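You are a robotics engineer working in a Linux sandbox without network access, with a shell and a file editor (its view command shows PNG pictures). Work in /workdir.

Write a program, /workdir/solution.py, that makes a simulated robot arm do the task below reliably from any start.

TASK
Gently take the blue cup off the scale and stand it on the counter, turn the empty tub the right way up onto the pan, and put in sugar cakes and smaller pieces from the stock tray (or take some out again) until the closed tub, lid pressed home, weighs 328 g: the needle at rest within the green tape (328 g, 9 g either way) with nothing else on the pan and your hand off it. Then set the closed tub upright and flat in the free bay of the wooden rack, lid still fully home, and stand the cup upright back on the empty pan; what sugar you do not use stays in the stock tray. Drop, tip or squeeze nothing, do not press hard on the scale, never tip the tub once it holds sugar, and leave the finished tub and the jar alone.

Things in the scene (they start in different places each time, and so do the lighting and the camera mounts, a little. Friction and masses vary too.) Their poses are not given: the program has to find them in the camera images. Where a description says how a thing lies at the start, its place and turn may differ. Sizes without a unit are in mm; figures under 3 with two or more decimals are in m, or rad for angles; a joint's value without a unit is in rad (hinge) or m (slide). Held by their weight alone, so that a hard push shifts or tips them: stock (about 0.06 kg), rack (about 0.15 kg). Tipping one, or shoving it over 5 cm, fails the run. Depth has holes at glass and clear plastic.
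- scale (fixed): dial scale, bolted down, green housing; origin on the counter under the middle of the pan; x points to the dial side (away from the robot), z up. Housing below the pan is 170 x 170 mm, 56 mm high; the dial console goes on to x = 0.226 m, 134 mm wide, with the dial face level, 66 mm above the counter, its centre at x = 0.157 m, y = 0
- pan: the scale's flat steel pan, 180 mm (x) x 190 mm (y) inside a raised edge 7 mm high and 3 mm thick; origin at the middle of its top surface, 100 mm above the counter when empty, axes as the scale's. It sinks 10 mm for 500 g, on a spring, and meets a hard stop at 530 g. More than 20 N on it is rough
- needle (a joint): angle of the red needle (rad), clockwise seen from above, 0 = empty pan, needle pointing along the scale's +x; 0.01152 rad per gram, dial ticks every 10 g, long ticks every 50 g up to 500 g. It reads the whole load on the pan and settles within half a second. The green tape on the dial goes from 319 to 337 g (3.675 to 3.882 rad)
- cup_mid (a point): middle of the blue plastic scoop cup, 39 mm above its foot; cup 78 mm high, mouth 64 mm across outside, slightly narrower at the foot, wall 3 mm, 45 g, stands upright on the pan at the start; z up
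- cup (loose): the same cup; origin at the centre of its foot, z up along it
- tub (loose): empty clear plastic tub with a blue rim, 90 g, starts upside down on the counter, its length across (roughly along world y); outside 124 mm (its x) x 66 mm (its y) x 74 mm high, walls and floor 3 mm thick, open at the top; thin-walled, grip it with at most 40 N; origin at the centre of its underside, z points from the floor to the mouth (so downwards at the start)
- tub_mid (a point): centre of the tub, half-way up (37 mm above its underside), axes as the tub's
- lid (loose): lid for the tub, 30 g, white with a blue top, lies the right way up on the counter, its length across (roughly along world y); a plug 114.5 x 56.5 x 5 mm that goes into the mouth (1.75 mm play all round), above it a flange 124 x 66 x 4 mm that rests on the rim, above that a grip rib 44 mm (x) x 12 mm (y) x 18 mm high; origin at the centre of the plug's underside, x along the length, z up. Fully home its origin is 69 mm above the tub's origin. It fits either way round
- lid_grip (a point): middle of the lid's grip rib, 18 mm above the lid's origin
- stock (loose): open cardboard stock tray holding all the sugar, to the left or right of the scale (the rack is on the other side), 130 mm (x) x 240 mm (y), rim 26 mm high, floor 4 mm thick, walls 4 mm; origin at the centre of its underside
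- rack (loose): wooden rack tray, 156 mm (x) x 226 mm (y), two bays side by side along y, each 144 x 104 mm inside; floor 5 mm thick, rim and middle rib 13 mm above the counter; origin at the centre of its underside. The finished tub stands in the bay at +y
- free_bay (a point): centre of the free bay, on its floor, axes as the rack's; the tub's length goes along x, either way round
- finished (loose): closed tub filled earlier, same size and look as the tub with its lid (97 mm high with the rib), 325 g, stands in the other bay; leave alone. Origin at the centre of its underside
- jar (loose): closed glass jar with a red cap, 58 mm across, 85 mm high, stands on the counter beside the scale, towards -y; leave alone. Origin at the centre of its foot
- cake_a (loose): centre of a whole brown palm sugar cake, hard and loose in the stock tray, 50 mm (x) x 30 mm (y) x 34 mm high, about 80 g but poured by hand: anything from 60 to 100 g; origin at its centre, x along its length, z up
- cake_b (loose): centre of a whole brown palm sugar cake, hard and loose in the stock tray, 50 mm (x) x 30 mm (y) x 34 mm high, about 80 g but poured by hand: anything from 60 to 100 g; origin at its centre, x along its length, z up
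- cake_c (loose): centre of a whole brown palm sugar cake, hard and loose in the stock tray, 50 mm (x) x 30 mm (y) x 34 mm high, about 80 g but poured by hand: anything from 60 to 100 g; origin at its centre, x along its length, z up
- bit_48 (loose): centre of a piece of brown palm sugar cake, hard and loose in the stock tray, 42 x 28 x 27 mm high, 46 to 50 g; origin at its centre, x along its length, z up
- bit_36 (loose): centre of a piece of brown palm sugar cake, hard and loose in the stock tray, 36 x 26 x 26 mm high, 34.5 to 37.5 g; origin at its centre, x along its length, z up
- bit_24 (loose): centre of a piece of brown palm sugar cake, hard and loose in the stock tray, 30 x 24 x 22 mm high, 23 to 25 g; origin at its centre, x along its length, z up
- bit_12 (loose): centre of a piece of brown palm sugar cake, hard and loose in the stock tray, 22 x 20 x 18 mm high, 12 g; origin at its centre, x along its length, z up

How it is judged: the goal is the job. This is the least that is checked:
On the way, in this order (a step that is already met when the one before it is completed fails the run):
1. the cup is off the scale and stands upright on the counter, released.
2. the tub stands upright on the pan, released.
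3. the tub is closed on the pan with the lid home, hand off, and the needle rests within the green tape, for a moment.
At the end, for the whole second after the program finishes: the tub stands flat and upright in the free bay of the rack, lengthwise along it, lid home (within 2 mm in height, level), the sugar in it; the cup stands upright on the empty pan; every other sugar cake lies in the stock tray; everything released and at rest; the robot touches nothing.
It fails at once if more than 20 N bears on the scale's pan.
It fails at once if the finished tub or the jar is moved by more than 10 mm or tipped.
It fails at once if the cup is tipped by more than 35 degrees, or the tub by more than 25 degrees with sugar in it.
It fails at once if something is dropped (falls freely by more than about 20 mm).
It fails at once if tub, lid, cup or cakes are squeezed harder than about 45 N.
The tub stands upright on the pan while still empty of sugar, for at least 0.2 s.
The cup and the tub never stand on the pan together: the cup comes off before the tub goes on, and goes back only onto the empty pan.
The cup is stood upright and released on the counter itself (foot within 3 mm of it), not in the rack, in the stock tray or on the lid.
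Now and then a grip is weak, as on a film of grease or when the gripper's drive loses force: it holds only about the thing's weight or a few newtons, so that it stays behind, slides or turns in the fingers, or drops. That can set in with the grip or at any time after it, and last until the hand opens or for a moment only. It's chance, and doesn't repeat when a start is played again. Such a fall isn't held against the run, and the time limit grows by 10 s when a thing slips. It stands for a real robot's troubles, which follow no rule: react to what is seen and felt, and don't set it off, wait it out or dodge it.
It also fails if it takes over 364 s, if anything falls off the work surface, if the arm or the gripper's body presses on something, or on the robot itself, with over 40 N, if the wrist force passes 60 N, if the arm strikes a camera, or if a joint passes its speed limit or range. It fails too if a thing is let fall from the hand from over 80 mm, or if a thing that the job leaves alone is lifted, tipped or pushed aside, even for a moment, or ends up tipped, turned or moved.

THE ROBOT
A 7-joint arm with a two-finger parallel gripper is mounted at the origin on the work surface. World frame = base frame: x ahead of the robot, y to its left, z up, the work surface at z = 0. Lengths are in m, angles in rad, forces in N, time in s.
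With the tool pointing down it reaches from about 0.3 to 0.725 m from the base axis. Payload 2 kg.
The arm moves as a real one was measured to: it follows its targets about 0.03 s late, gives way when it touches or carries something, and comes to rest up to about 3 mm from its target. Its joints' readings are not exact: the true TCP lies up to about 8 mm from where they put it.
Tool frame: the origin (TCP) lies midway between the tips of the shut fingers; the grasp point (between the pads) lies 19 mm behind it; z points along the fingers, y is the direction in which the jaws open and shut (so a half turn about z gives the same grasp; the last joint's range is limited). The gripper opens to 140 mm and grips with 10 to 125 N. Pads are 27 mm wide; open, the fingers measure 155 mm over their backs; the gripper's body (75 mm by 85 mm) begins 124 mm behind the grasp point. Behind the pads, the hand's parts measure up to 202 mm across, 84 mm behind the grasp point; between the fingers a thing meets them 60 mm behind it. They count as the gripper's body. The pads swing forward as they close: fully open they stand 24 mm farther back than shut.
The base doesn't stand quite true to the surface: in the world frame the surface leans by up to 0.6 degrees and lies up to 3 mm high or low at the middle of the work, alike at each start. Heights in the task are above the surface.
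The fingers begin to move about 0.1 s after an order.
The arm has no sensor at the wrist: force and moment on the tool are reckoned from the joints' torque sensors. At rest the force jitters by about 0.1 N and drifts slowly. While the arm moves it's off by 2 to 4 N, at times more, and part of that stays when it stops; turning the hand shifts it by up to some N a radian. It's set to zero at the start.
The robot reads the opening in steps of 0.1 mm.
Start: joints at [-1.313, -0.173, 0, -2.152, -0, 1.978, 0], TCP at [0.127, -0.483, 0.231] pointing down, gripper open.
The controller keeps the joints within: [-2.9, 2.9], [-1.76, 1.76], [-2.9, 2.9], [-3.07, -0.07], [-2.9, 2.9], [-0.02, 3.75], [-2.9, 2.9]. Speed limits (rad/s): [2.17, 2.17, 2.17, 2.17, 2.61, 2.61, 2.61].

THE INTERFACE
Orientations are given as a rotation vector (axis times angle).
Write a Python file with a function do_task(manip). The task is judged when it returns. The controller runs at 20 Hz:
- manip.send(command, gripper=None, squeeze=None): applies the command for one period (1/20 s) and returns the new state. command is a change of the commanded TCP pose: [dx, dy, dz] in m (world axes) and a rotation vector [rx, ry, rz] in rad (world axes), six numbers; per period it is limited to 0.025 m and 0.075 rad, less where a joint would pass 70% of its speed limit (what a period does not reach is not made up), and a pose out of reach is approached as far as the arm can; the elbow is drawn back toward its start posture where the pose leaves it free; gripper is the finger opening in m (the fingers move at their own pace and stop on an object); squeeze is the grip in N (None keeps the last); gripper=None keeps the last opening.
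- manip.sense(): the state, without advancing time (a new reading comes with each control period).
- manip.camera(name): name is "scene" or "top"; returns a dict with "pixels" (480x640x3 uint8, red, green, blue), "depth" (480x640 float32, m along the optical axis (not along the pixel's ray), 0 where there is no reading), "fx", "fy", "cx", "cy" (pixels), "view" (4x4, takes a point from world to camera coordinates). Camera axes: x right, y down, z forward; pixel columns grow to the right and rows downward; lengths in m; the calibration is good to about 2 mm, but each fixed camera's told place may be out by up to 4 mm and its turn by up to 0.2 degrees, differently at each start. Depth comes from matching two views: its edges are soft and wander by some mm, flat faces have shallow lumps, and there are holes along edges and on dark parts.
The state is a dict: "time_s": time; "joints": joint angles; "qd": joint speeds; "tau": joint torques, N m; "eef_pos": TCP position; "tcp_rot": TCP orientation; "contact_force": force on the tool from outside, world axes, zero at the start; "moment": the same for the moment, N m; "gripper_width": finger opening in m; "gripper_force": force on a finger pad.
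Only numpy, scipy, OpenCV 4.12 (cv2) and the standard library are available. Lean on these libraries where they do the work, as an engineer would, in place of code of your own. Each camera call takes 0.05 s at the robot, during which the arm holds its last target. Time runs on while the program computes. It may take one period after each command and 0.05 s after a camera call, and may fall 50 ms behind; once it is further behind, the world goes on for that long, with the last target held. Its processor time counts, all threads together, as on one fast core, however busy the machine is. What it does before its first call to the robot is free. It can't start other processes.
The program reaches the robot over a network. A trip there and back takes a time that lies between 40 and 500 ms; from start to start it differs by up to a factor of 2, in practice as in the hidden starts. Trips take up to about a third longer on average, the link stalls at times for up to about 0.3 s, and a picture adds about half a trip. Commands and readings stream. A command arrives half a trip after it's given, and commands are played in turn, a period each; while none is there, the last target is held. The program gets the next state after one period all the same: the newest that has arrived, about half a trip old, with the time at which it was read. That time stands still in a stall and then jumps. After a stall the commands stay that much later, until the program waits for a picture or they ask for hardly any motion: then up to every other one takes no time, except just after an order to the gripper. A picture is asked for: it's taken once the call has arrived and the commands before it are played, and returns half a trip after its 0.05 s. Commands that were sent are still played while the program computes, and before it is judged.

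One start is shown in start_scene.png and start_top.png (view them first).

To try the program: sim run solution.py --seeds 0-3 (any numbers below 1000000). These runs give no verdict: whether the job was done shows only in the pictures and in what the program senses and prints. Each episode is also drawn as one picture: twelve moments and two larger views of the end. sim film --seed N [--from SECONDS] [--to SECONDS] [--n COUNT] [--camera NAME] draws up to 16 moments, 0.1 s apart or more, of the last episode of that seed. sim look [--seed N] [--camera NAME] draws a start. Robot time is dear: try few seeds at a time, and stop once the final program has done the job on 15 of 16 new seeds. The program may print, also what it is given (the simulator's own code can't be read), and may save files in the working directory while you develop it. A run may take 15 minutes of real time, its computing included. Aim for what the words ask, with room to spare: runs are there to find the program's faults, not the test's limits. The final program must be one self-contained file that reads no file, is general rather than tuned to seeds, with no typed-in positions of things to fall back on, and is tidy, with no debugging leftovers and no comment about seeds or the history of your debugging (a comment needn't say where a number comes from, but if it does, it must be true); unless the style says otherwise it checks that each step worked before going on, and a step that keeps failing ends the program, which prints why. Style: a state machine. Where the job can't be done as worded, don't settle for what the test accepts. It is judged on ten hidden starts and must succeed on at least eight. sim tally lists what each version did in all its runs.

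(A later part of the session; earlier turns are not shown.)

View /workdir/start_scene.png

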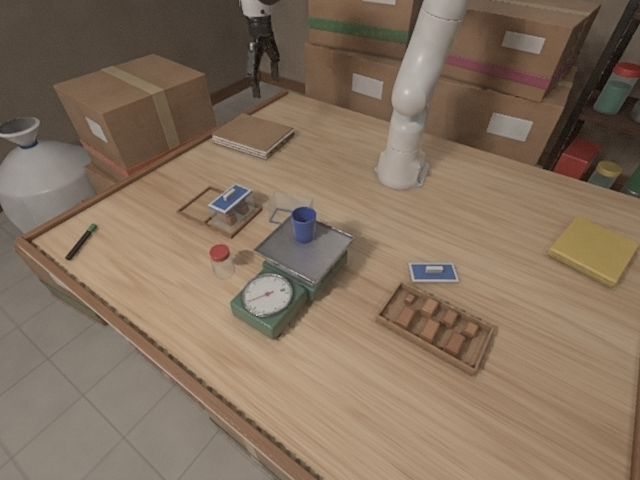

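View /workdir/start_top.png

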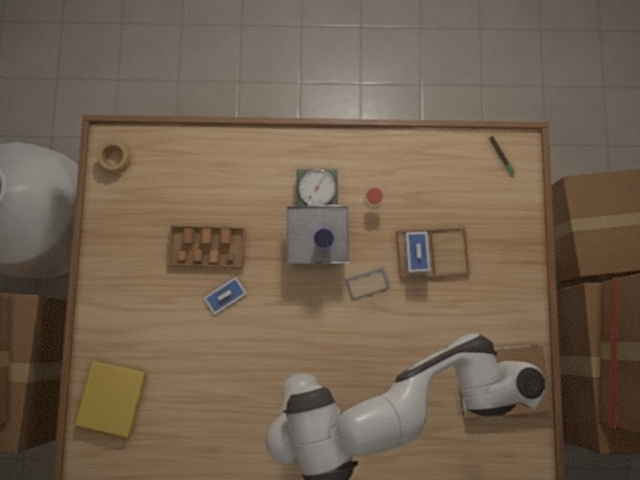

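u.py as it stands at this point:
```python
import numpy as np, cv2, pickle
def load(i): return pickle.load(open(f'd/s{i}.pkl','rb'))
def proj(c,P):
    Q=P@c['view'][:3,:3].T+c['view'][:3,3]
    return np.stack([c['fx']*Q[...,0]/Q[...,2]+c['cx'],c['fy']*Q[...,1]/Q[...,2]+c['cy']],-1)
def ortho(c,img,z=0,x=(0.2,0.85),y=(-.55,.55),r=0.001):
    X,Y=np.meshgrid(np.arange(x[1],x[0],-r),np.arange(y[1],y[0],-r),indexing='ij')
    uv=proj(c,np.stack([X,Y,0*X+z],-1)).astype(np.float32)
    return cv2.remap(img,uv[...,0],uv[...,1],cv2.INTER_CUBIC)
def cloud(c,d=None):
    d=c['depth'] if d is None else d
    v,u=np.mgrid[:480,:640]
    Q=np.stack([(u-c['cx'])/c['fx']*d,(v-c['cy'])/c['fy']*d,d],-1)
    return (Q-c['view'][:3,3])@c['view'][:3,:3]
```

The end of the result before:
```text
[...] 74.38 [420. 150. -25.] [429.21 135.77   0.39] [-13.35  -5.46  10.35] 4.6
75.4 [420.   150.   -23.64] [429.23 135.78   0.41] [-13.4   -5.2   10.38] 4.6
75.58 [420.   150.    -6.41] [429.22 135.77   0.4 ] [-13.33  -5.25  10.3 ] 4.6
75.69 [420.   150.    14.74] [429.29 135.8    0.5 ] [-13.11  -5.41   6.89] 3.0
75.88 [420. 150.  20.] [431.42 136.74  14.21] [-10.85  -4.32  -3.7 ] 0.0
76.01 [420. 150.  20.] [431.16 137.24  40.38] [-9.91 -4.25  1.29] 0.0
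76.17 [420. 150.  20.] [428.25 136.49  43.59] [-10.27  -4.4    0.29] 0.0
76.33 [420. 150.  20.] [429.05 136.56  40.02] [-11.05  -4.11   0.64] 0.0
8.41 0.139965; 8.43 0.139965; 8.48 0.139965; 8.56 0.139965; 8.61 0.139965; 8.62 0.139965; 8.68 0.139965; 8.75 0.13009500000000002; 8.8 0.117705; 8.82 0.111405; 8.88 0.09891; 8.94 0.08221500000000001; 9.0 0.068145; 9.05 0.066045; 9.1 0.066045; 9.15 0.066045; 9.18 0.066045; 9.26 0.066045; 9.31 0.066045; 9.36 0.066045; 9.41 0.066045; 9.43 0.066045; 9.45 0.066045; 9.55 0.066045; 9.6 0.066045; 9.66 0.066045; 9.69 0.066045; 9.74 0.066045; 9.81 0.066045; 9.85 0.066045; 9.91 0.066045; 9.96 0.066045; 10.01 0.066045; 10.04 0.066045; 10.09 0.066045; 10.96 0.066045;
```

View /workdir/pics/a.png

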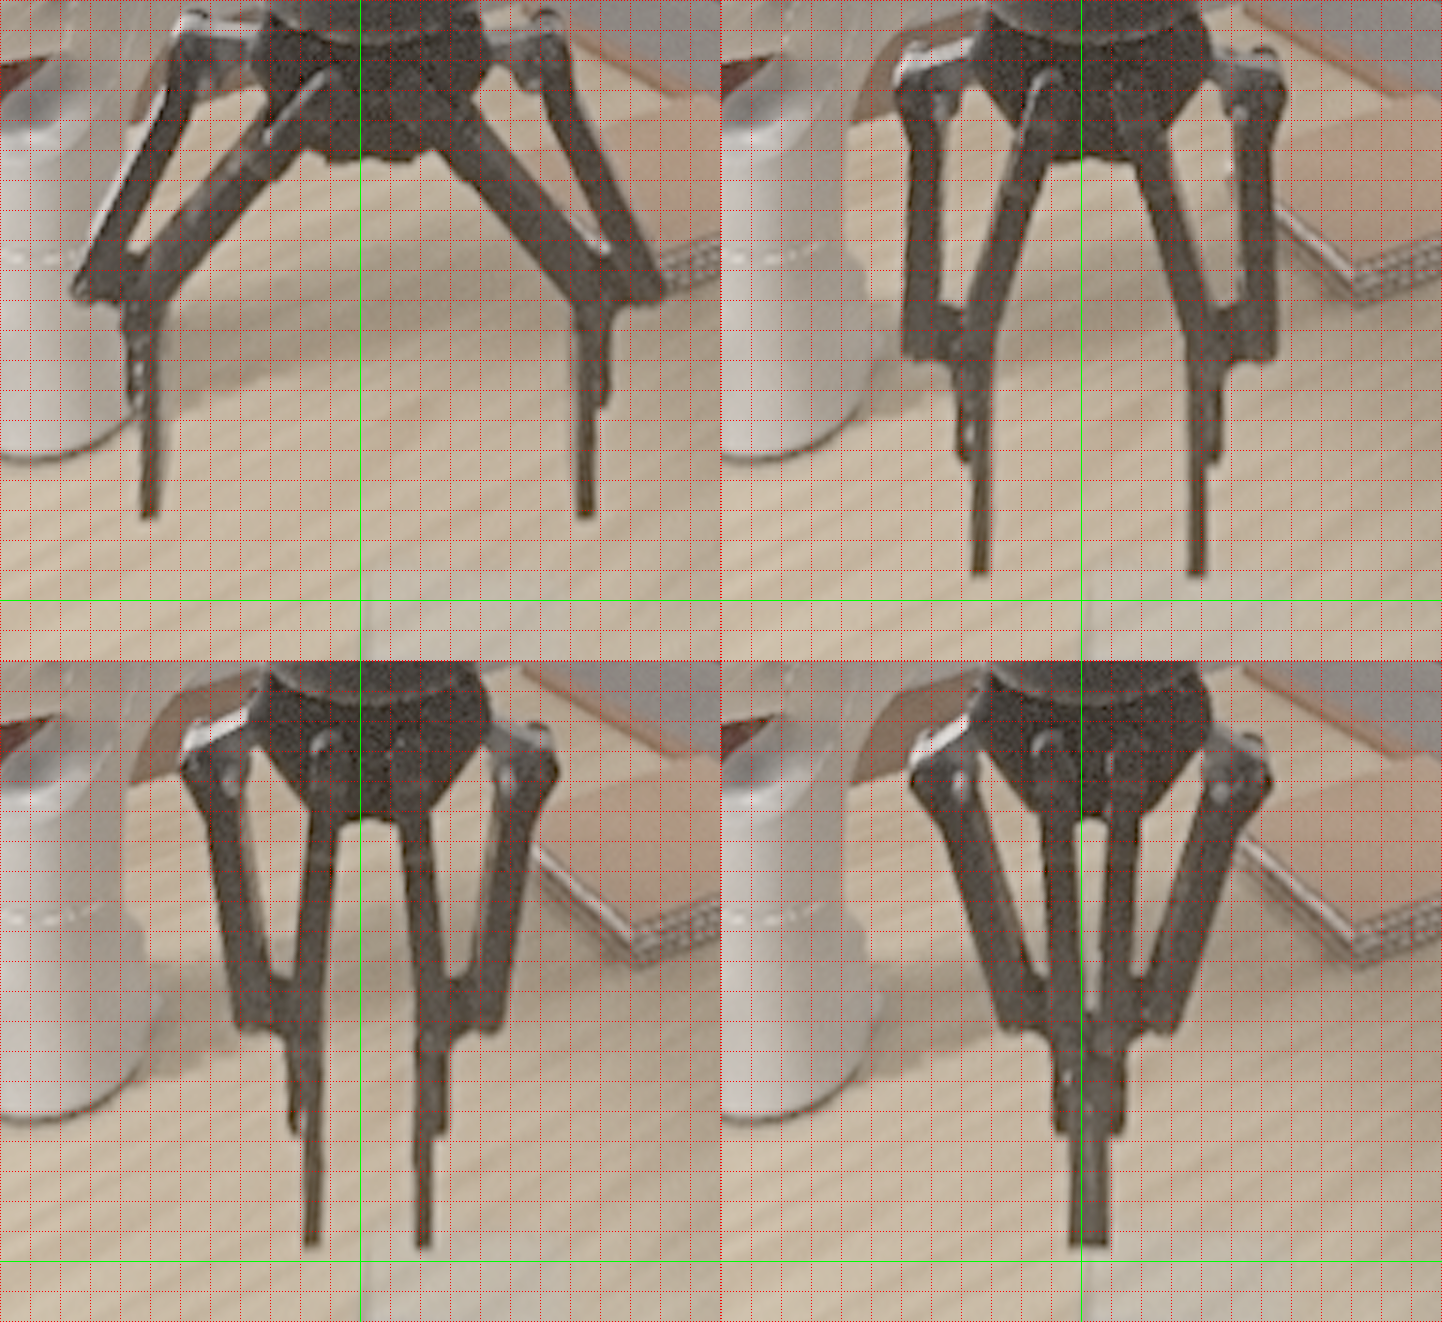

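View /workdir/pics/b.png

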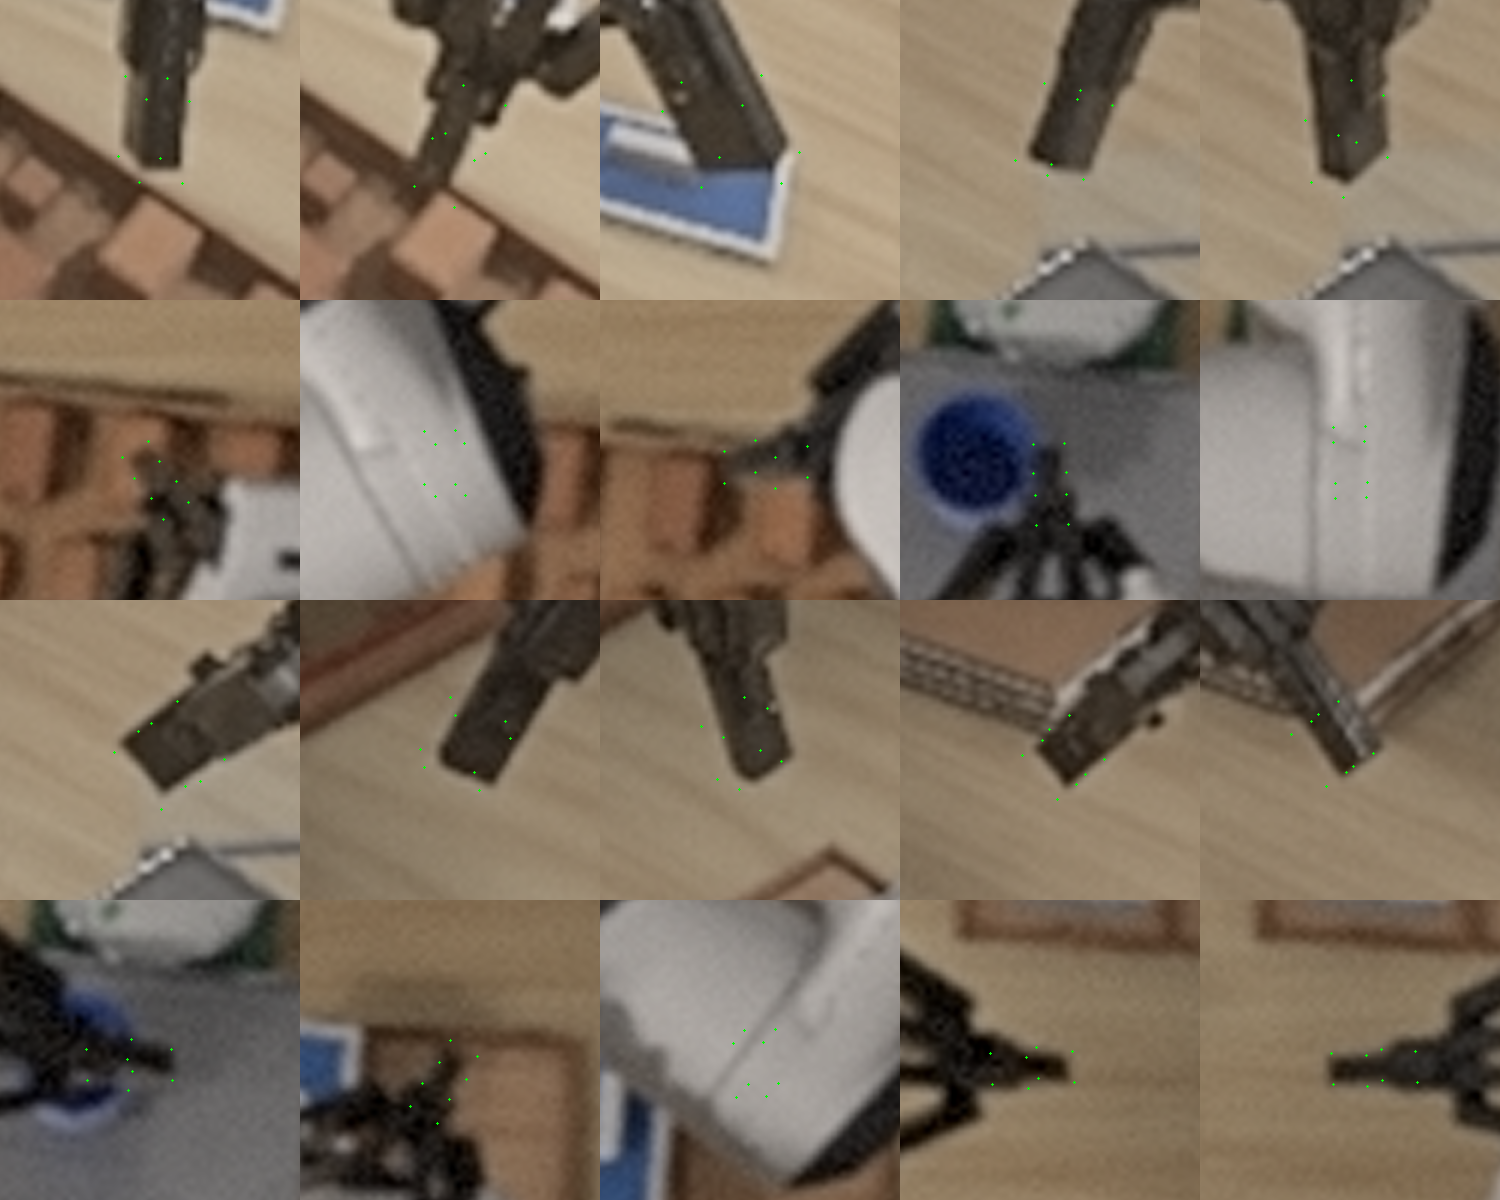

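```bash
cd /workdir; cat > probe3.py <<'E'
import numpy as np, pickle
from scipy.spatial.transform import Rotation as Ro
def tool(yaw,tilt=0):
    return Ro.from_euler('z',yaw)*Ro.from_euler('y',-tilt)*Ro.from_euler('x',np.pi)
def do_task(m):
    s=m.sense(); P=[s['eef_pos'].copy(),Ro.from_rotvec(s['tcp_rot'])]; log=[]; shots=[]
    def send(p,r,**k):
        s=m.send(np.r_[p-P[0],(r*P[1].inv()).as_rotvec()],**k); P[0]=p;P[1]=r; log.append((p,r.as_rotvec(),s,len(shots))); return s
    def wait(n,**k):
        for i in range(n): s=send(P[0],P[1],**k); k={}
        return s
    def move(p,r,v=.3,w=.9):
        p0,r0=P; p=np.array(p,float); rv=(r*r0.inv()).as_rotvec()
        n=int(max(np.linalg.norm(p-p0)/v,np.linalg.norm(rv)/w,.5)*1.57*20)
        for i in range(1,n+1):
            u=.5-.5*np.cos(np.pi*i/n); send(p0+u*(p-p0),Ro.from_rotvec(u*rv)*r0)
    def shot(tag):
        wait(8); a=m.camera('scene'); b=m.camera('top'); s=wait(1); a.pop('depth');b.pop('depth'); shots.append((tag,a,b,s,P[0],P[1].as_rotvec()))
    bg={n:[m.camera(n) for i in range(4)] for n in('scene','top')}
    wait(1,gripper=0,squeeze=20)
    for p,y,t in[((.38,-.3,.14),-1.57,.75),((.38,-.3,.14),-1.57,-.75),((.55,-.38,.14),-.3,0),((.55,-.38,.14),1.,0),((.68,-.38,.14),-.6,.8),((.58,0,.21),0,0),((.58,0,.21),1.3,0),((.6,0,.21),1.57,.8),((.42,0,.21),0,.6),((.42,0,.21),-1.57,.8),((.66,0,.21),0,0),((.55,.38,.14),0,0),((.55,.38,.14),1.3,0),((.68,.38,.14),.6,.8),((.38,.3,.14),1.57,.75),((.38,.3,.14),1.57,-.75),((.38,.3,.14),1,0),((.38,0,.14),0,0),((.38,-.3,.14),0,0)]:
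        move(p,tool(y,t)); shot('cal')
    for x,y in((.3,0),(.68,.19)):
        move([.38,y,.2],tool(0));move([x,y,.2],tool(0)); move([x,y,.016],tool(0)); shot('cal')
        for i in range(100):
            s=send(P[0]-[0,0,.0004],P[1])
            if s['gripper_force']>.5: break
        shot('touch'); move([x,y,.2],tool(0))
    pickle.dump((bg,log,shots),open('d/c_%d.pkl'%int(abs(shots[0][2]['view'][0,3])*1e7),'wb'))
E
time sim run probe3.py --seeds 0,1,4; ls pics d
```

```text
seed 0: ran (89.53 s)
  peaks (forces smoothed over 0.04 s; joint_speed as a share of its limit): {'wrist_N': 13.92, 'joint_speed': 0.77}
seed 1: stopped at 85.56 s: the force at the wrist passed 60 N (85.56 s)
  peaks (forces smoothed over 0.04 s; joint_speed as a share of its limit): {'wrist_N': 66.91, 'joint_speed': 0.77}
seed 4: ran (84.53 s, 0.09 s of it while the program computed)
  peaks (forces smoothed over 0.04 s; joint_speed as a share of its limit): {'wrist_N': 15.91, 'joint_speed': 0.78}
seed 0 drawn, picture: /workdir/pics/film_12_0.png
seed 1 drawn, picture: /workdir/pics/film_12_1.png
seed 4 drawn, picture: /workdir/pics/film_12_4.png
3 run
d:
c_101157.pkl
c_17092.pkl
q0.pkl
s0.pkl
s1.pkl
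s2.pkl
s3.pkl
s4.pkl
s5.pkl
s6.pkl
s7.pkl

pics:
a.png
b.png
film_12_0.png
film_12_1.png
film_12_4.png
film_9_0.png
scene.png
top.png

real	1m45.930s
user	0m0.029s
sys	0m0.004s
```

View /workdir/pics/film_12_1.png

```bash
cd /workdir; mv d/c_101157.pkl d/c0.pkl; mv d/c_17092.pkl d/c4.pkl; cat > cal.py <<'E'
import pickle,numpy as np,cv2
from u import *
from scipy.spatial.transform import Rotation as Ro
from scipy.special import ndtr
from scipy.optimize import minimize,least_squares
np.set_printoptions(suppress=True,linewidth=200,precision=2)
def fk(q):
    a=[0,0,0,.0825,-.0825,0,.088];d=[.333,0,.316,0,.384,0,.350866];al=np.pi/2*np.array([0,-1,1,1,-1,1,1]);T=np.eye(4)
    for i in range(7):
        c,s,ca,sa=np.cos(q[i]),np.sin(q[i]),np.cos(al[i]),np.sin(al[i])
        T=T@np.array([[c,-s,0,a[i]],[s*ca,c*ca,-sa,-sa*d[i]],[s*sa,c*sa,ca,ca*d[i]],[0,0,0,1]])
    return T
def tipfit(c,bg,T,hx=.0115,hy=.0066,sg=.65):
    B=np.array([[x,y,z] for x in(-hx,hx) for y in(-hy,hy) for z in(0,-.06)])@T[:3,:3].T+T[:3,3]
    H=cv2.convexHull(proj(c,B).astype('f4'))[:,0]; u0=proj(c,T[:3,3]); um=proj(c,T[:3,3]-.008*T[:3,2])
    e=np.roll(H,-1,0)-H;n=np.stack([e[:,1],-e[:,0]],1);n/=np.linalg.norm(n,axis=1)[:,None]
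    if n[0]@(H.mean(0)-H[0])>0:n=-n
    off=(n*H).sum(1); dist=(c['view']@T[:,3])[2]; rad=.021*c['fx']/dist
    V,U=np.mgrid[-20:21,-20:21];px=np.stack([U.ravel(),V.ravel()],1)+np.round(u0).astype(int)
    I=c['pixels'][px[:,1],px[:,0]].astype(float);G=bg[px[:,1],px[:,0]].astype(float)
    def cost(d,w):
        a=ndtr(-((px[w]-d)@n.T-off).max(1)/sg)[:,None]
        A=np.stack([((1-a)*G[w]).ravel()]+[(a*k).ravel() for k in np.eye(3)],1);y=I[w].ravel()
        x=np.linalg.lstsq(A,y,rcond=None)[0];g=G[w].ravel()
        return np.mean((A@x-y)**2)/np.mean((y-g*(g@y)/(g@g))**2)
    win=lambda d:np.linalg.norm(px-um-d,axis=1)<rad
    d=min((np.array([a,b],float) for a in range(-6,7) for b in range(-6,7)),key=lambda d:cost(d,win(d)))
    r=minimize(cost,d,args=(win(d),),method='Nelder-Mead',options=dict(initial_simplex=d+np.array([[0,0],[.5,0],[0,.5]]),xatol=.01))
    return u0+r.x,r.fun,dist/c['fx']
if __name__=='__main__':
  for sd in(0,4):
    bg,log,shots=pickle.load(open(f'd/c{sd}.pkl','rb'))
    B=[np.mean([k['pixels'] for k in bg[n]],0) for n in('scene','top')]
    if sd==0:
      for kw in[dict(hx=h) for h in(.0105,.011,.0115,.0125,.0135)]+[dict(hy=h) for h in(.006,.007,.0075)]+[dict(sg=h) for h in(.5,.8)]:
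        print(kw,[np.median([tipfit(sh[1+k],B[k],fk(sh[3]['joints']),**kw)[1] for sh in [shots[i] for i in(0,1,4,8,9,13,14,15)]]).round(4) for k in(0,1)])
    M=[]
    for i,sh in enumerate(shots):
        s=sh[3];T=fk(s['joints']);o=[]
        for k in(0,1):
            uv,f,sc=tipfit(sh[1+k],B[k],T);o+=[(uv-proj(sh[1+k],T[:3,3]))*sc*1e3,round(f,2)]
            if f<.12:M.append((i,k,sh[1+k],s,uv,sc))
        print(i,sh[0],s['eef_pos']*1e3,(s['eef_pos']-sh[4])*1e3,*o)
    pickle.dump(M,open(f'd/m{sd}.pkl','wb'))
    for n in('scene','top'):
        D=np.array([k['depth'] for k in bg[n]]);P=cloud(bg[n][0],D.mean(0));ok=(D.min(0)>0)&(P[...,0]>.2)&(P[...,0]<.8)&(abs(P[...,1])<.55);P=P[ok]
        print(n,least_squares(lambda a:P[:,2]-a[0]-a[1]*(P[:,0]-.5)-a[2]*P[:,1],[0,0,0],loss='cauchy',f_scale=.003).x*1e3)
E
python3 cal.py
cat > cal2.py <<'E'
from cal import *
for sd in(0,4):
  M=pickle.load(open(f'd/m{sd}.pkl','rb'))
  for name,sq,sk,st in(('cam',1e-6,1e-9,1e-6),('dq',.003,1e-9,1e-6),('dq+tool',.003,1e-9,.002),('dq+sag',.003,1e-4,1e-6),('all',.003,1e-4,.002)):
    sig=np.r_[[.0023]*3,[.002]*3,[.0023]*3,[.002]*3,[sq]*7,[sk]*7,[st]*3]
    def res(x):
        y=x*sig;r=[]
        for i,k,c,s,uv,sc in M:
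            T=fk(s['joints']+y[12:19]+y[19:26]*s['tau']);p=T[:3,3]+T[:3,:3]@y[26:]
            Q=c['view'][:3,:3]@p+c['view'][:3,3];Q=Q+y[6*k:6*k+3]+np.cross(y[6*k+3:6*k+6],Q)
            r+=list((Q[:2]/Q[2]*c['fx']+[c['cx'],c['cy']]-uv)*sc/.0005)
        return np.r_[r,x]
    r=least_squares(res,0*sig);e=r.fun[:-len(sig)]*.5;print(sd,name,'rms',e.std().round(2),abs(e).max().round(2),r.x*sig*1e3)
  print([(m[0],m[1],*np.round(v,1).tolist()) for m,v in zip(M,e.reshape(-1,2))])
E
python3 cal2.py
```

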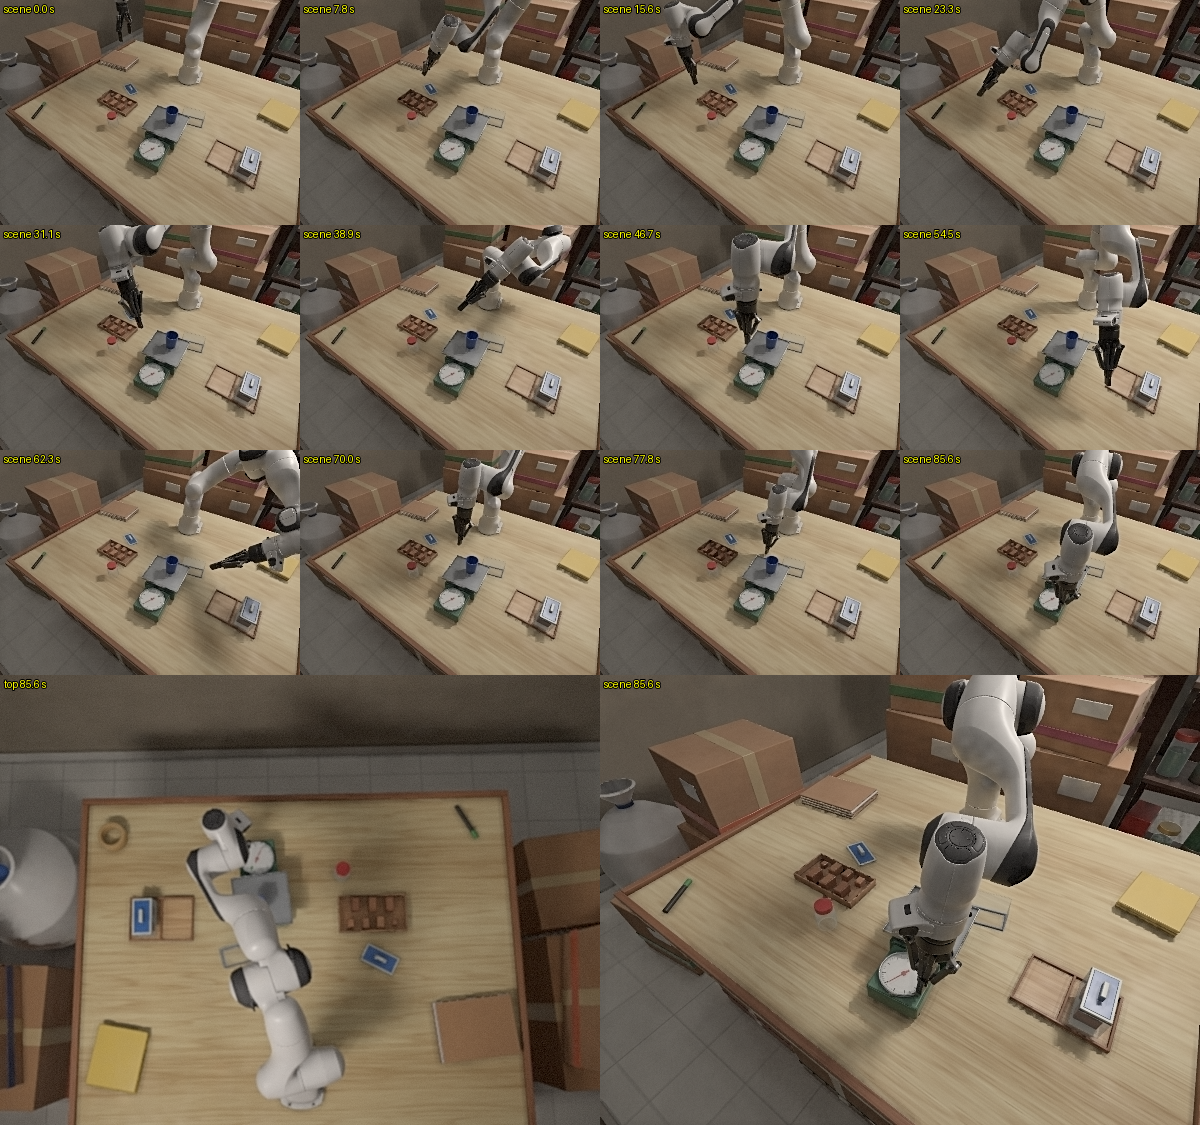

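```text
{'hx': 0.0105} [np.float64(0.141), np.float64(0.1105)]
{'hx': 0.011} [np.float64(0.1026), np.float64(0.1245)]
{'hx': 0.0115} [np.float64(0.0732), np.float64(0.1235)]
{'hx': 0.0125} [np.float64(0.0576), np.float64(0.1213)]
{'hx': 0.0135} [np.float64(0.0731), np.float64(0.1344)]
{'hy': 0.006} [np.float64(0.0785), np.float64(0.1209)]
{'hy': 0.007} [np.float64(0.0696), np.float64(0.1315)]
{'hy': 0.0075} [np.float64(0.0721), np.float64(0.148)]
{'sg': 0.5} [np.float64(0.0723), np.float64(0.1378)]
{'sg': 0.8} [np.float64(0.0804), np.float64(0.1167)]
0 cal [ 380.08 -301.15  140.2 ] [ 0.08 -1.15  0.2 ] [ 5.5  -4.69] 0.13 [-2.2   0.28] 0.08
1 cal [ 380.2  -301.06  139.12] [ 0.2  -1.06 -0.88] [ 5.52 -3.24] 0.22 [-3.57  0.45] 0.06
2 cal [ 550.09 -381.34  139.71] [ 0.09 -1.34 -0.29] [ 7.28 -2.83] 0.04 [-22.84   3.41] 0.42
3 cal [ 550.29 -381.45  139.58] [ 0.29 -1.45 -0.42] [ 7.21 -2.35] 0.04 [-21.92   8.05] 0.31
4 cal [ 679.98 -380.89  140.34] [-0.02 -0.89  0.34] [ 8.4 -0.3] 0.06 [-4.4   2.46] 0.18
5 cal [580.19  -0.78 209.49] [ 0.19 -0.78 -0.51] [ 1.5  -4.72] 0.11 [-17.5   13.51] 0.32
6 cal [581.01  -0.59 209.4 ] [ 1.01 -0.59 -0.6 ] [ 1.97 -4.2 ] 0.05 [-13.12  -8.56] 0.15
7 cal [600.91  -0.7  210.42] [ 0.91 -0.7   0.42] [ 2.43 -3.56] 0.28 [11.63 -3.73] 0.35
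8 cal [420.4   -0.84 210.51] [ 0.4  -0.84  0.51] [ 1.17 -3.83] 0.06 [-0.53  0.67] 0.24
9 cal [420.54  -0.37 209.75] [ 0.54 -0.37 -0.25] [ 1.39 -6.89] 0.08 [ 0.07 -2.32] 0.12
10 cal [660.11  -1.29 209.55] [ 0.11 -1.29 -0.45] [ 1.51 -4.21] 0.08 [10.6  14.13] 0.42
11 cal [550.68 378.79 139.37] [ 0.68 -1.21 -0.63] [-2.86 -4.57] 0.11 [9.02 1.57] 0.2
12 cal [550.79 378.42 139.53] [ 0.79 -1.58 -0.47] [-3.45 -5.79] 0.07 [ 6.44 -0.95] 0.31
13 cal [680.8  378.97 139.77] [ 0.8  -1.03 -0.23] [ 0.83 -3.69] 0.17 [1.09 1.04] 0.27
14 cal [413.64 307.28 136.55] [33.64  7.28 -3.45] [ 2.46 -6.39] 0.06 [-1.24 -2.59] 0.13
15 cal [415.17 307.06 136.17] [35.17  7.06 -3.83] [-0.38 -6.3 ] 0.05 [ 1.39 -3.51] 0.06
16 cal [413.75 307.08 136.97] [33.75  7.08 -3.03] [-1.11 -6.38] 0.06 [ -5.78 -15.27] 0.7
17 cal [412.9    7.46 137.1 ] [32.9   7.46 -2.9 ] [ 1.26 -5.94] 0.06 [14.03 21.16] 0.41
18 cal [ 413.79 -292.74  136.66] [33.79  7.26 -3.34] [ 6.04 -3.67] 0.05 [-12.88  19.78] 0.58
19 cal [333.43   7.21  13.15] [33.43  7.21 -2.85] [ 1.89 -3.97] 0.16 [-14.09 -22.78] 0.64
20 touch [332.75   7.04  -1.12] [32.75  7.04  0.48] [ 2.96 -6.1 ] 0.19 [-15.48 -24.79] 0.71
21 cal [713.37 196.71  12.72] [33.37  6.71 -3.28] [-1.45 -5.13] 0.23 [-17.35  11.65] 0.38
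22 touch [712.67 196.54   5.23] [32.67  6.54  0.03] [-2.58 -3.9 ] 0.24 [20.46 15.15] 0.3
scene [-2.02  5.04  3.09]
top [-3.12 13.63 -0.43]
0 cal [ 380.02 -301.2   140.2 ] [ 0.02 -1.2   0.2 ] [ 4.36 -5.59] 0.08 [-5.11  4.81] 0.1
1 cal [ 380.19 -301.06  139.14] [ 0.19 -1.06 -0.86] [ 4.5  -4.84] 0.07 [-5.74  4.99] 0.07
2 cal [ 550.07 -381.36  139.73] [ 0.07 -1.36 -0.27] [ 5.85 -3.92] 0.03 [-24.03  11.34] 0.33
3 cal [ 550.29 -381.44  139.59] [ 0.29 -1.44 -0.41] [ 5.83 -3.42] 0.03 [-16.35   4.77] 0.21
4 cal [ 679.97 -380.9   140.35] [-0.03 -0.9   0.35] [ 7.34 -1.12] 0.04 [-7.28  8.  ] 0.21
5 cal [580.2   -0.75 209.5 ] [ 0.2  -0.75 -0.5 ] [ 1.88 -4.68] 0.05 [  1.84 -20.4 ] 0.28
6 cal [581.    -0.59 209.43] [ 1.   -0.59 -0.57] [ 2.48 -4.42] 0.07 [  6.57 -23.64] 0.15
7 cal [601.06  -0.91 210.07] [ 1.06 -0.91  0.07] [ 3.01 -4.05] 0.03 [-1.39  5.12] 0.05
8 cal [420.38  -0.8  210.5 ] [ 0.38 -0.8   0.5 ] [ 1.5  -4.34] 0.02 [-1.97  5.05] 0.26
9 cal [420.53  -0.36 209.75] [ 0.53 -0.36 -0.25] [ 0.8  -7.47] 0.03 [-0.58  2.73] 0.06
10 cal [660.12  -1.3  209.59] [ 0.12 -1.3  -0.41] [ 2.11 -4.11] 0.05 [-17.32 -24.95] 0.47
11 cal [550.69 378.78 139.38] [ 0.69 -1.22 -0.62] [-2.56 -4.99] 0.14 [ 4.99 -1.13] 0.32
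12 cal [550.77 378.45 139.49] [ 0.77 -1.55 -0.51] [-3.01 -5.78] 0.07 [-3.6  -8.41] 0.27
13 cal [680.78 378.98 139.75] [ 0.78 -1.02 -0.25] [ 1.56 -4.8 ] 0.11 [0.17 4.99] 0.19
14 cal [413.49 307.29 136.49] [33.49  7.29 -3.51] [ 2.23 -7.18] 0.04 [-2.19  0.6 ] 0.11
15 cal [415.01 307.16 136.23] [35.01  7.16 -3.77] [-1.26 -6.2 ] 0.07 [-0.07  0.27] 0.08
16 cal [413.76 307.1  136.96] [33.76  7.1  -3.04] [-1.73 -6.46] 0.05 [ -7.8  -11.29] 0.36
17 cal [412.78   7.37 137.3 ] [32.78  7.37 -2.7 ] [ 1.85 -6.74] 0.03 [11.96 24.6 ] 0.48
18 cal [ 413.82 -292.75  136.56] [33.82  7.25 -3.44] [ 4.9  -4.63] 0.04 [ 5.53 23.5 ] 0.5
19 cal [333.43   7.23  13.13] [33.43  7.23 -2.87] [ 3.05 -6.25] 0.09 [ 25.99 -21.89] 0.63
20 touch [332.79   7.08  -1.13] [32.79  7.08  0.87] [ 2.9 -4.5] 0.12 [ 20.53 -22.13] 0.63
21 cal [713.4  196.7   12.71] [33.4   6.7  -3.29] [ 0.41 -5.43] 0.12 [21.52 21.6 ] 0.3
22 touch [712.72 196.53   5.32] [32.72  6.53 -0.68] [ 0.86 -5.58] 0.16 [19.37 21.5 ] 0.28
scene [ 1.61  4.23 -0.54]
top [ 0.96 12.38 -1.02]
0 cam rms 1.04 2.8 [-7.96 -1.05  9.1   4.41 11.07 -2.9   0.23 -0.29  7.68  0.43 -0.17  5.7  -0.    0.   -0.   -0.   -0.   -0.    0.    0.   -0.    0.   -0.    0.    0.   -0.    0.    0.    0.  ]
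0 dq rms 0.49 1.07 [-0.53 -2.77  2.59  2.28  3.56 -1.81 -1.35 -1.36  1.51  1.01 -0.6  -0.65 -3.32  4.68  0.76 -2.59 -5.76 -1.72 -0.    0.   -0.    0.   -0.    0.    0.    0.   -0.    0.   -0.  ]
0 dq+tool rms 0.47 1.09 [-0.75 -2.26  1.59  1.92  3.17 -1.52 -1.23 -1.57  1.61  1.21 -0.59 -0.86 -2.62  4.18  0.23 -3.95 -5.65 -2.62  0.    0.   -0.    0.    0.    0.   -0.    0.    0.1   0.02 -1.11]
0 dq+sag rms 0.42 1.19 [-0.02 -3.66  0.85  1.68  2.8  -1.37 -1.   -1.26  0.33  1.14 -0.76  0.03 -3.22  3.22  0.6  -0.75 -5.32 -1.4   0.    0.06 -0.07 -0.06 -0.1  -0.01 -0.02 -0.    0.    0.   -0.  ]
0 all rms 0.38 1.15 [-0.23 -3.13 -0.04  1.25  2.38 -1.01 -0.86 -1.42  0.78  1.32 -0.78 -0.19 -2.6   2.63  0.12 -1.79 -5.1  -2.7   0.    0.03 -0.07 -0.05 -0.1  -0.01 -0.02  0.    0.22 -0.02 -1.22]
[(0, 1, -0.2, -0.2), (1, 1, 0.3, -0.1), (2, 0, -0.4, 0.4), (3, 0, -0.2, -0.2), (4, 0, -0.3, -0.5), (5, 0, 0.1, 0.3), (6, 0, -0.1, -0.1), (8, 0, 0.6, -0.4), (9, 0, -0.3, -0.1), (9, 1, 0.2, 0.7), (10, 0, 0.3, 0.3), (11, 0, -0.3, -0.5), (12, 0, 0.3, 0.7), (14, 0, -0.4, 0.0), (15, 0, -0.5, -0.4), (15, 1, -0.2, -0.4), (16, 0, -0.0, -0.1), (17, 0, 1.2, 0.3), (18, 0, 0.1, 0.2)]
4 cam rms 1.1 2.88 [-3.49 -0.35  7.28  5.35  6.29 -3.16  0.86  1.61  9.52 -0.99 -1.37  6.91 -0.    0.    0.   -0.   -0.   -0.   -0.   -0.   -0.    0.   -0.    0.   -0.    0.    0.   -0.    0.  ]
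4 dq rms 0.57 2.17 [ 1.45 -2.92  2.13  2.57  0.87 -1.11 -0.68  0.46  5.25 -0.36 -1.29  2.57 -3.57  3.99  2.22 -2.07 -5.98 -2.11  0.    0.   -0.   -0.    0.    0.    0.   -0.   -0.   -0.   -0.  ]
4 dq+tool rms 0.53 2.21 [ 1.46 -2.48  1.02  2.09  0.23 -0.38 -0.77  0.25  4.7  -0.04 -1.24  2.77 -3.61  3.97  2.5  -3.22 -6.46 -3.4   0.   -0.   -0.    0.   -0.    0.   -0.   -0.    0.18 -0.1  -1.17]
4 dq+sag rms 0.55 2.16 [ 1.58 -3.68  1.43  1.95  0.7  -0.83 -0.5   0.48  4.36 -0.36 -1.4   2.51 -3.35  2.87  2.09 -1.51 -5.86 -1.69  0.    0.01 -0.04 -0.03 -0.04  0.   -0.08 -0.   -0.   -0.   -0.  ]
4 all rms 0.47 2.15 [ 1.39 -3.37 -0.59  1.   -0.01  0.41 -0.41  0.29  2.85 -0.02 -1.43  2.38 -3.49  2.58  2.6  -1.89 -6.15 -3.24  0.   -0.04 -0.06  0.01 -0.1  -0.   -0.01  0.    0.03 -0.16 -1.62]
[(0, 0, -0.0, 0.3), (0, 1, 0.6, 0.0), (1, 0, 0.4, 0.5), (1, 1, 0.3, -0.2), (2, 0, -0.1, 0.5), (3, 0, 0.0, -0.1), (4, 0, -0.3, -0.2), (5, 0, -0.1, -0.1), (6, 0, -0.5, -0.3), (7, 0, 0.1, -0.3), (7, 1, -0.3, 0.3), (8, 0, 0.1, -0.1), (9, 0, -0.1, 0.6), (9, 1, -0.3, -0.2), (10, 0, -0.1, -0.3), (12, 0, 0.7, 0.8), (13, 0, -0.0, -0.3), (14, 0, -0.6, 0.5), (14, 1, -0.3, 0.6), (15, 0, 0.0, -0.2), (15, 1, 0.0, -0.6), (16, 0, 0.4, 0.3), (17, 0, 0.1, 0.8), (18, 0, 0.3, 0.3), (19, 0, -0.4, -0.4), (20, 0, -0.2, -2.2)]
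```

```bash
cd /workdir; cat > v.py <<'E'
from u import *
rows=[]
for i,(x,y) in enumerate([(.56,.36),(.5,-.27),(.5,.43),(.5,.36),(.53,-.33),(.55,.365),(.52,.405),(.5,-.33)]):
    d=load(i);r=[]
    kw=dict(z=.03,x=(x-.09,x+.09),y=(y-.14,y+.14),r=.001)
    for n in('top','scene'):
        c=d[n][0];im=np.mean([k['pixels'] for k in d[n]],0).astype('f4');L=np.log(im+4)
        r.append(np.clip(ortho(c,im,**kw)*1.4,0,255)[:180,:280,::-1].astype('u1'))
        f=ortho(c,im[...,0]-im[...,1],**kw)[:180,:280];f=(f-np.percentile(f,2))/(np.percentile(f,99.9)-np.percentile(f,2))
        r.append(cv2.applyColorMap(np.clip(f*255,0,255).astype('u1'),cv2.COLORMAP_TURBO))
    D=np.array([k['depth'] for k in d['scene']]);D=D.sum(0)/np.maximum((D>0).sum(0),1)
    z=cloud(c,D)[...,2].astype('f4');z[D==0]=0
    r.append(cv2.applyColorMap(np.clip(ortho(c,z,**kw)[:180,:280]/.045*255,0,255).astype('u1'),cv2.COLORMAP_TURBO))
    rows.append(np.hstack(r))
cv2.imwrite('pics/a.png',np.vstack(rows))
E
python3 v.py
```

View /workdir/pics/a.png

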